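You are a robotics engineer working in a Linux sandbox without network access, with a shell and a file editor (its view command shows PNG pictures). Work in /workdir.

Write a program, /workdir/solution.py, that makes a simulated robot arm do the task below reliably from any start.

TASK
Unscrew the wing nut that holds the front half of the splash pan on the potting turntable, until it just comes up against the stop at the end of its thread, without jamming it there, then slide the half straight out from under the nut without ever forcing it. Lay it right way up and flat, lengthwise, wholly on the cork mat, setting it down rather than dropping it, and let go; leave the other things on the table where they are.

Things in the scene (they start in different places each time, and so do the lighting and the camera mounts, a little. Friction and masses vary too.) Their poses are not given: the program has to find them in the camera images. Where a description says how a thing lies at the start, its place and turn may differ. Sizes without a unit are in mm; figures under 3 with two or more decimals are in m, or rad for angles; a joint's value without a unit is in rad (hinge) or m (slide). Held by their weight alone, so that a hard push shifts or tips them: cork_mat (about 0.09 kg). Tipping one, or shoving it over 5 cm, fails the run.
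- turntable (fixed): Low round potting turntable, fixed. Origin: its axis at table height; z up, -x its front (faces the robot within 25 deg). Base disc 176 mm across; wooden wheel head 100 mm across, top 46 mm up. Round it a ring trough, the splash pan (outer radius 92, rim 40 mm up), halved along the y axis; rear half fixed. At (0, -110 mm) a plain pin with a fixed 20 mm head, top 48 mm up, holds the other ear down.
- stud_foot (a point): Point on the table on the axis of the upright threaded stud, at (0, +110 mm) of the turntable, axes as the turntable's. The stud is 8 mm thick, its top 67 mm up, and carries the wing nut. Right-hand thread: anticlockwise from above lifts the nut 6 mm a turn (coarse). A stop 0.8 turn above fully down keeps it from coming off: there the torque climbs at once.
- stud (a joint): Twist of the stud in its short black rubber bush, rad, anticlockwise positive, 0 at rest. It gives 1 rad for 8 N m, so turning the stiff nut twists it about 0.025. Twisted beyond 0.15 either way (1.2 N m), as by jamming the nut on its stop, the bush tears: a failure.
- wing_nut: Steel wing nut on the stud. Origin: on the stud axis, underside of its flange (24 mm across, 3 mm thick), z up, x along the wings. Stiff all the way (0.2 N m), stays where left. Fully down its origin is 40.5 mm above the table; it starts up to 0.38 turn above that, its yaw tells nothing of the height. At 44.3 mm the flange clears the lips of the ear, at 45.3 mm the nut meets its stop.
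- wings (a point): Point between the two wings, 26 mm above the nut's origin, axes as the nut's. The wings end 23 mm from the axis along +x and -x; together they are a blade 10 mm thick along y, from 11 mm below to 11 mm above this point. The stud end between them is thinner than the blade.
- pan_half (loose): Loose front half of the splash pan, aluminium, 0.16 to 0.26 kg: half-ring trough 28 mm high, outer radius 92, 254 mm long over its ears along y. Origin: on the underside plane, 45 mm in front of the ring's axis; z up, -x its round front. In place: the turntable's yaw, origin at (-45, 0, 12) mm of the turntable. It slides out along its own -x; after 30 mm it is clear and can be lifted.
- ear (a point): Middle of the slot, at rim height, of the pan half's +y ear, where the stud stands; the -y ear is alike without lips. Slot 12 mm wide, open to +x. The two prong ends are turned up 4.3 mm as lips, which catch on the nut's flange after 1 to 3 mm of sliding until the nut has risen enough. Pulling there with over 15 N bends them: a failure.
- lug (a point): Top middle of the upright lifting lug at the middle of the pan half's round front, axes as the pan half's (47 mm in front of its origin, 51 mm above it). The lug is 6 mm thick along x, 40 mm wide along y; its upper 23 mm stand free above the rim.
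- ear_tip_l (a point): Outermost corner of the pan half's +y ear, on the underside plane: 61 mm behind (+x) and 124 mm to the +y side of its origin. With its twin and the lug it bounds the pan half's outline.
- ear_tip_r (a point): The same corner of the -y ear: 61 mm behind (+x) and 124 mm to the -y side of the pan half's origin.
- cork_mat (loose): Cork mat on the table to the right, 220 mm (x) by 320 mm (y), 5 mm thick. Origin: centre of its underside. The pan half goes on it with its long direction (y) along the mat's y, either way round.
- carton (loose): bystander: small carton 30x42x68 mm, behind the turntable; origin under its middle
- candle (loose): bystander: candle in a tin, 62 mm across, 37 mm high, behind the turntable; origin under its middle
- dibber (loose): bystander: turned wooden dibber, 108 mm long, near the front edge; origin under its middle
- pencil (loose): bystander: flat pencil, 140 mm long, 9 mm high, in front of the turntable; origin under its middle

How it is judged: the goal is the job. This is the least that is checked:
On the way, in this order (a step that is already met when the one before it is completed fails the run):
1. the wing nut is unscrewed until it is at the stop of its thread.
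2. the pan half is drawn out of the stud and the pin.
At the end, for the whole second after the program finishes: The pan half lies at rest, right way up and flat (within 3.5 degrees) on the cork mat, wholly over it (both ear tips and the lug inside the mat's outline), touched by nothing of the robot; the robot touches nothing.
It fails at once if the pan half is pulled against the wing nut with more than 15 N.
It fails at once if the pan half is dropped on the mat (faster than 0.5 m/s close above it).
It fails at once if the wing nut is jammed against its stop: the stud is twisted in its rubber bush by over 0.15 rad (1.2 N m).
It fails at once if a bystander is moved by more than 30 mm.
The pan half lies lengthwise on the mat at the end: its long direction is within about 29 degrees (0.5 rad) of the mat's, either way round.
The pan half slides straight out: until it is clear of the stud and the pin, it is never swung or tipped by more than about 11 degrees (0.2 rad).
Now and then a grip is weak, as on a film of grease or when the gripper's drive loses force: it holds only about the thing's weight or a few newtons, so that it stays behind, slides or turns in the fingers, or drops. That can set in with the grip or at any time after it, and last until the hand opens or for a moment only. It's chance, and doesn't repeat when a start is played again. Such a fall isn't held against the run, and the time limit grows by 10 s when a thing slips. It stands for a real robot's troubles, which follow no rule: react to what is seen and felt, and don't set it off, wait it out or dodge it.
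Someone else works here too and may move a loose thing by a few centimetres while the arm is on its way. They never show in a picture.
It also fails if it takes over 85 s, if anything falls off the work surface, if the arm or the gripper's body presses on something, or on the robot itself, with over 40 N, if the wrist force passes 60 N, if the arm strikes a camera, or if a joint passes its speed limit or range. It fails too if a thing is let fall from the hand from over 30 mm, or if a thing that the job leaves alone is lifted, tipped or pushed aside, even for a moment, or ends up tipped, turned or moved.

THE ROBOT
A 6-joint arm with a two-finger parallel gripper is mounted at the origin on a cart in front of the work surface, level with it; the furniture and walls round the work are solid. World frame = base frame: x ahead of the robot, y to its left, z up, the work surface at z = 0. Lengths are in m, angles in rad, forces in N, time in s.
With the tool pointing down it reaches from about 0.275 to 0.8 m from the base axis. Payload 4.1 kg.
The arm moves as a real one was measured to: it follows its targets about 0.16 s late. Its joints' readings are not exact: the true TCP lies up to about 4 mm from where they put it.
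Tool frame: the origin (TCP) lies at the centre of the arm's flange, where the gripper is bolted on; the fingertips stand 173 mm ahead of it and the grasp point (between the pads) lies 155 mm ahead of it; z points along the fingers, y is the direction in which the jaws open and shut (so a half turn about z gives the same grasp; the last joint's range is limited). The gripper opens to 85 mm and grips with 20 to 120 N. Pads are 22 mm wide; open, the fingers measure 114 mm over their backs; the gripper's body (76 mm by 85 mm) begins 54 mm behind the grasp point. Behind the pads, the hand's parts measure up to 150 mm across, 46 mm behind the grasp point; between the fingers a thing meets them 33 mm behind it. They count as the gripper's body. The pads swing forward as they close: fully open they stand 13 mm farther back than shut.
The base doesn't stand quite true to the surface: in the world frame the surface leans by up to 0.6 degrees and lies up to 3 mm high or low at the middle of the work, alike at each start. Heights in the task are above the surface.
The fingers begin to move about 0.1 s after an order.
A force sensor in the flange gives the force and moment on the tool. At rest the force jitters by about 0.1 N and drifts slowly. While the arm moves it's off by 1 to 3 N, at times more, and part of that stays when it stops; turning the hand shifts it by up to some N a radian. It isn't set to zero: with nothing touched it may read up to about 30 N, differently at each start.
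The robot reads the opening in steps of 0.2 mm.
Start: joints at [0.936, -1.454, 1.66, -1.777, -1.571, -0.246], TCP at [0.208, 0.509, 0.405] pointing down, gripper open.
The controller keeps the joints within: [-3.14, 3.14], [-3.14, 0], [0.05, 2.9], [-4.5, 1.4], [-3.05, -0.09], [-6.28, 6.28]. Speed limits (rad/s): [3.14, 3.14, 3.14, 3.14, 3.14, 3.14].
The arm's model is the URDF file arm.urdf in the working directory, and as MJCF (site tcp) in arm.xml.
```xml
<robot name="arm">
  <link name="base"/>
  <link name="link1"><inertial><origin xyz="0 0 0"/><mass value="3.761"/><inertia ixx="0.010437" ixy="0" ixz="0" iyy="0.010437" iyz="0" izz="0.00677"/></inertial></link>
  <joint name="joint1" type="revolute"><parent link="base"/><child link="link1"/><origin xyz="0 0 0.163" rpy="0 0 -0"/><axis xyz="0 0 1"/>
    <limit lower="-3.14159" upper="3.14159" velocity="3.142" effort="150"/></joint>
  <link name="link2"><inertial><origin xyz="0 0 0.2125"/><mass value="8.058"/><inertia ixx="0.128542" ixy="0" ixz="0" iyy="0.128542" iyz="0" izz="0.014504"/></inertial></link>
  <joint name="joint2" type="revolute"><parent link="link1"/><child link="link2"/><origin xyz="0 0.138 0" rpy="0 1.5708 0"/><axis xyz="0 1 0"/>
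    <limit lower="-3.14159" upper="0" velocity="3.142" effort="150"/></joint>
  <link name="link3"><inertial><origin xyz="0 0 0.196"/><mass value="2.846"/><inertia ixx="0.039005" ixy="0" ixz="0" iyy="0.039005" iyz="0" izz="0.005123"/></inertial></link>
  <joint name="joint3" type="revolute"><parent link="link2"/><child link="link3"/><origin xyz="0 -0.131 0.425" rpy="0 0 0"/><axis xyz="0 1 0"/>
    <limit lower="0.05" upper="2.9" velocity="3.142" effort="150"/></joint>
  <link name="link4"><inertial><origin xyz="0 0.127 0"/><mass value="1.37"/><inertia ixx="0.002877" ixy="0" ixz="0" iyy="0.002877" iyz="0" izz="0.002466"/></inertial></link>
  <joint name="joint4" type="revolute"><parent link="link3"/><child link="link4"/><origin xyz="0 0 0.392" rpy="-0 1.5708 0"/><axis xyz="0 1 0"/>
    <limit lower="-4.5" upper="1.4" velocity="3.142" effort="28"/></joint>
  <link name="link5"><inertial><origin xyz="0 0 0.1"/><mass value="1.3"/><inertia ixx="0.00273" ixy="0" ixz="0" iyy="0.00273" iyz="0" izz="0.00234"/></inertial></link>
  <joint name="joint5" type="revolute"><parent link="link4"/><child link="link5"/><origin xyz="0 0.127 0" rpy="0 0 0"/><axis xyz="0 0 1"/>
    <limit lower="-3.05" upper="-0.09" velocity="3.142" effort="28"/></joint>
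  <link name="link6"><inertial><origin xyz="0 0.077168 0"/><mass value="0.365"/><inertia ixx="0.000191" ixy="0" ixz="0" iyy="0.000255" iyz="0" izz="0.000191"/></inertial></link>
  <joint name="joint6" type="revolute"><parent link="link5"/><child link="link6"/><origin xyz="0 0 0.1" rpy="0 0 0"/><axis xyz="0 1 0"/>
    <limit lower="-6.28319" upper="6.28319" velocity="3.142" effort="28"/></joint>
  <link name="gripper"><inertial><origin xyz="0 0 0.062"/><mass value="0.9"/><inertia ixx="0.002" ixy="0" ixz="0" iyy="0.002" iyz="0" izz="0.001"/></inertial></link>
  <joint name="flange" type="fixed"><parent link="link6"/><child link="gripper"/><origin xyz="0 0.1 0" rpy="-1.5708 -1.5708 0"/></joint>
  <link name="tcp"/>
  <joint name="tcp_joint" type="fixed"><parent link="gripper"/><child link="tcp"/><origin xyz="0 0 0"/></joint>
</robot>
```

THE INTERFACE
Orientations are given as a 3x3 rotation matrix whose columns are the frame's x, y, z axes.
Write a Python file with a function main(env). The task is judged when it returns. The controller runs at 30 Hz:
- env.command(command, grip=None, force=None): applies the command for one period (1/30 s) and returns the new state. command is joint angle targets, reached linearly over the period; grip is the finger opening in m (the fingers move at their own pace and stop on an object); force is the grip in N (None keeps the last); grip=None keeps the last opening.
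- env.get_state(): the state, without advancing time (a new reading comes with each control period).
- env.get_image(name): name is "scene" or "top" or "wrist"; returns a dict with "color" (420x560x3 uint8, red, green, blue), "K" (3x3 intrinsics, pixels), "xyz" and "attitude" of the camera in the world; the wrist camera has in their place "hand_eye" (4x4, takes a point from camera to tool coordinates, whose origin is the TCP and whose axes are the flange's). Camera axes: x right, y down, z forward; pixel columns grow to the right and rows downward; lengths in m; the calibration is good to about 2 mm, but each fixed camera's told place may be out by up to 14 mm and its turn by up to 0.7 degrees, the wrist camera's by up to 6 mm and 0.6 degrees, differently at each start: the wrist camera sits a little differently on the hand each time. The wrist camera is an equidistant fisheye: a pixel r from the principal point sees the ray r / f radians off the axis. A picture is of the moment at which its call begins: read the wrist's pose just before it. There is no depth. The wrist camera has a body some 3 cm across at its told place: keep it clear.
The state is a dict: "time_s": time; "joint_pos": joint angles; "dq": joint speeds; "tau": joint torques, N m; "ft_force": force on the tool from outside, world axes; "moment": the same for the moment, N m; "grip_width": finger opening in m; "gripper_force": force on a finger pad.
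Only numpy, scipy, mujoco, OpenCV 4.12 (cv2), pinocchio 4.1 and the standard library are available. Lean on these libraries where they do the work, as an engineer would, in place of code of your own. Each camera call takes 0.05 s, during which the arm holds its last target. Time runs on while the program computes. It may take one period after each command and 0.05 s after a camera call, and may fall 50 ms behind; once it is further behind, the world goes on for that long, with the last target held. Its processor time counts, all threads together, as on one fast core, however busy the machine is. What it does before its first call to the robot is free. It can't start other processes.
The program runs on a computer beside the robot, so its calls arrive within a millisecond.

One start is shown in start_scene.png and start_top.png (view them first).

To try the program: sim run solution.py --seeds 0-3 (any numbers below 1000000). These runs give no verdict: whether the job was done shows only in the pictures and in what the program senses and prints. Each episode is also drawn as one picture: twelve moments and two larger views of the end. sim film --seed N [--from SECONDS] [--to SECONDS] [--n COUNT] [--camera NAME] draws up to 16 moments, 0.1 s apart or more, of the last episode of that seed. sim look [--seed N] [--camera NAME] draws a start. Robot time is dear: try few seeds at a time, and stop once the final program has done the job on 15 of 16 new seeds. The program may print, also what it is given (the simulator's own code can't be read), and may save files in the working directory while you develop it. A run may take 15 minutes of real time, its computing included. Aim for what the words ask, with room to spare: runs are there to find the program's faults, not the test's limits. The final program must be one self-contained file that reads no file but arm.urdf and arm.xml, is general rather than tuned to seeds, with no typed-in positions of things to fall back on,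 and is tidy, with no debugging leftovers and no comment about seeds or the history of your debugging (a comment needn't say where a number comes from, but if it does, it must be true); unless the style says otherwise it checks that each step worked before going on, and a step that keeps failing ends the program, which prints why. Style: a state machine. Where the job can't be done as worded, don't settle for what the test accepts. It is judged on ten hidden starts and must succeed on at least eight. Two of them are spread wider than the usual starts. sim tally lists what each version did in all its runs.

View /workdir/start_scene.png

View /workdir/start_top.png

```bash
cd /workdir; ls -la; cat arm.xml; sim --help; nproc; python3 -V
```

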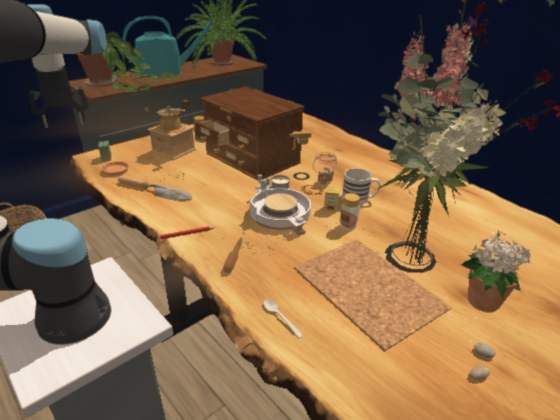

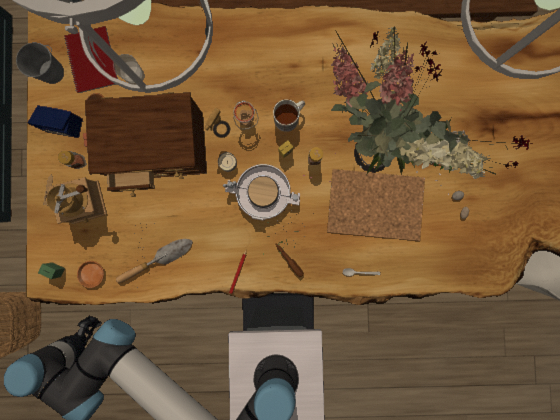

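```text
total 680
drwxr-xr-x  3 agent agent   4096 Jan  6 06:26 .
drwxr-xr-x 23 root  root    4096 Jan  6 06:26 ..
-rw-r--r--  1 agent agent   2848 Jan  1  1970 arm.urdf
-rw-r--r--  1 agent agent   1903 Jan  1  1970 arm.xml
drwxr-xr-x  2 agent agent   4096 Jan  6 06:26 pics
-rw-r--r--  1 agent agent 317845 Jan  1  1970 start_scene.png
-rw-r--r--  1 agent agent 354873 Jan  1  1970 start_top.png
<mujoco model="arm">
  <compiler angle="radian" eulerseq="XYZ"/>
  <worldbody>
    <body name="link1" pos="0 0 0.163" euler="0 0 -0">
      <joint name="joint1" axis="0 0 1" range="-3.14159 3.14159" armature="2.92"/>
      <inertial pos="0 0 0" mass="3.761" fullinertia="0.010437 0.010437 0.00677 0 0 0"/>
      <body name="link2" pos="0 0.138 0" euler="0 1.5708 0">
        <joint name="joint2" axis="0 1 0" range="-3.14159 0" armature="2.92"/>
        <inertial pos="0 0 0.2125" mass="8.058" fullinertia="0.128542 0.128542 0.014504 0 0 0"/>
        <body name="link3" pos="0 -0.131 0.425" euler="0 0 0">
          <joint name="joint3" axis="0 1 0" range="0.05 2.9" armature="2.59"/>
          <inertial pos="0 0 0.196" mass="2.846" fullinertia="0.039005 0.039005 0.005123 0 0 0"/>
          <body name="link4" pos="0 0 0.392" euler="-0 1.5708 0">
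            <joint name="joint4" axis="0 1 0" range="-4.5 1.4" armature="0.302"/>
            <inertial pos="0 0.127 0" mass="1.37" fullinertia="0.002877 0.002877 0.002466 0 0 0"/>
            <body name="link5" pos="0 0.127 0" euler="0 0 0">
              <joint name="joint5" axis="0 0 1" range="-3.05 -0.09" armature="0.297"/>
              <inertial pos="0 0 0.1" mass="1.3" fullinertia="0.00273 0.00273 0.00234 0 0 0"/>
              <body name="link6" pos="0 0 0.1" euler="0 0 0">
                <joint name="joint6" axis="0 1 0" range="-6.28319 6.28319" armature="0.292"/>
                <inertial pos="0 0.077168 0" mass="0.365" fullinertia="0.000191 0.000255 0.000191 0 0 0"/>
                <body name="gripper" pos="0 0.1 0" euler="-1.5708 -1.5708 0">
                  <inertial pos="0 0 0.062" mass="0.9" diaginertia="0.002 0.002 0.001"/>
                  <site name="tcp" pos="0 0 0"/>
                </body>
              </body>
            </body>
          </body>
        </body>
      </body>
    </body>
  </worldbody>
</mujoco>usage: sim [-h] {run,look,film,tally} ...

positional arguments:
  {run,look,film,tally}

options:
  -h, --help            show this help message and exit
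4
Python 3.13.15
```

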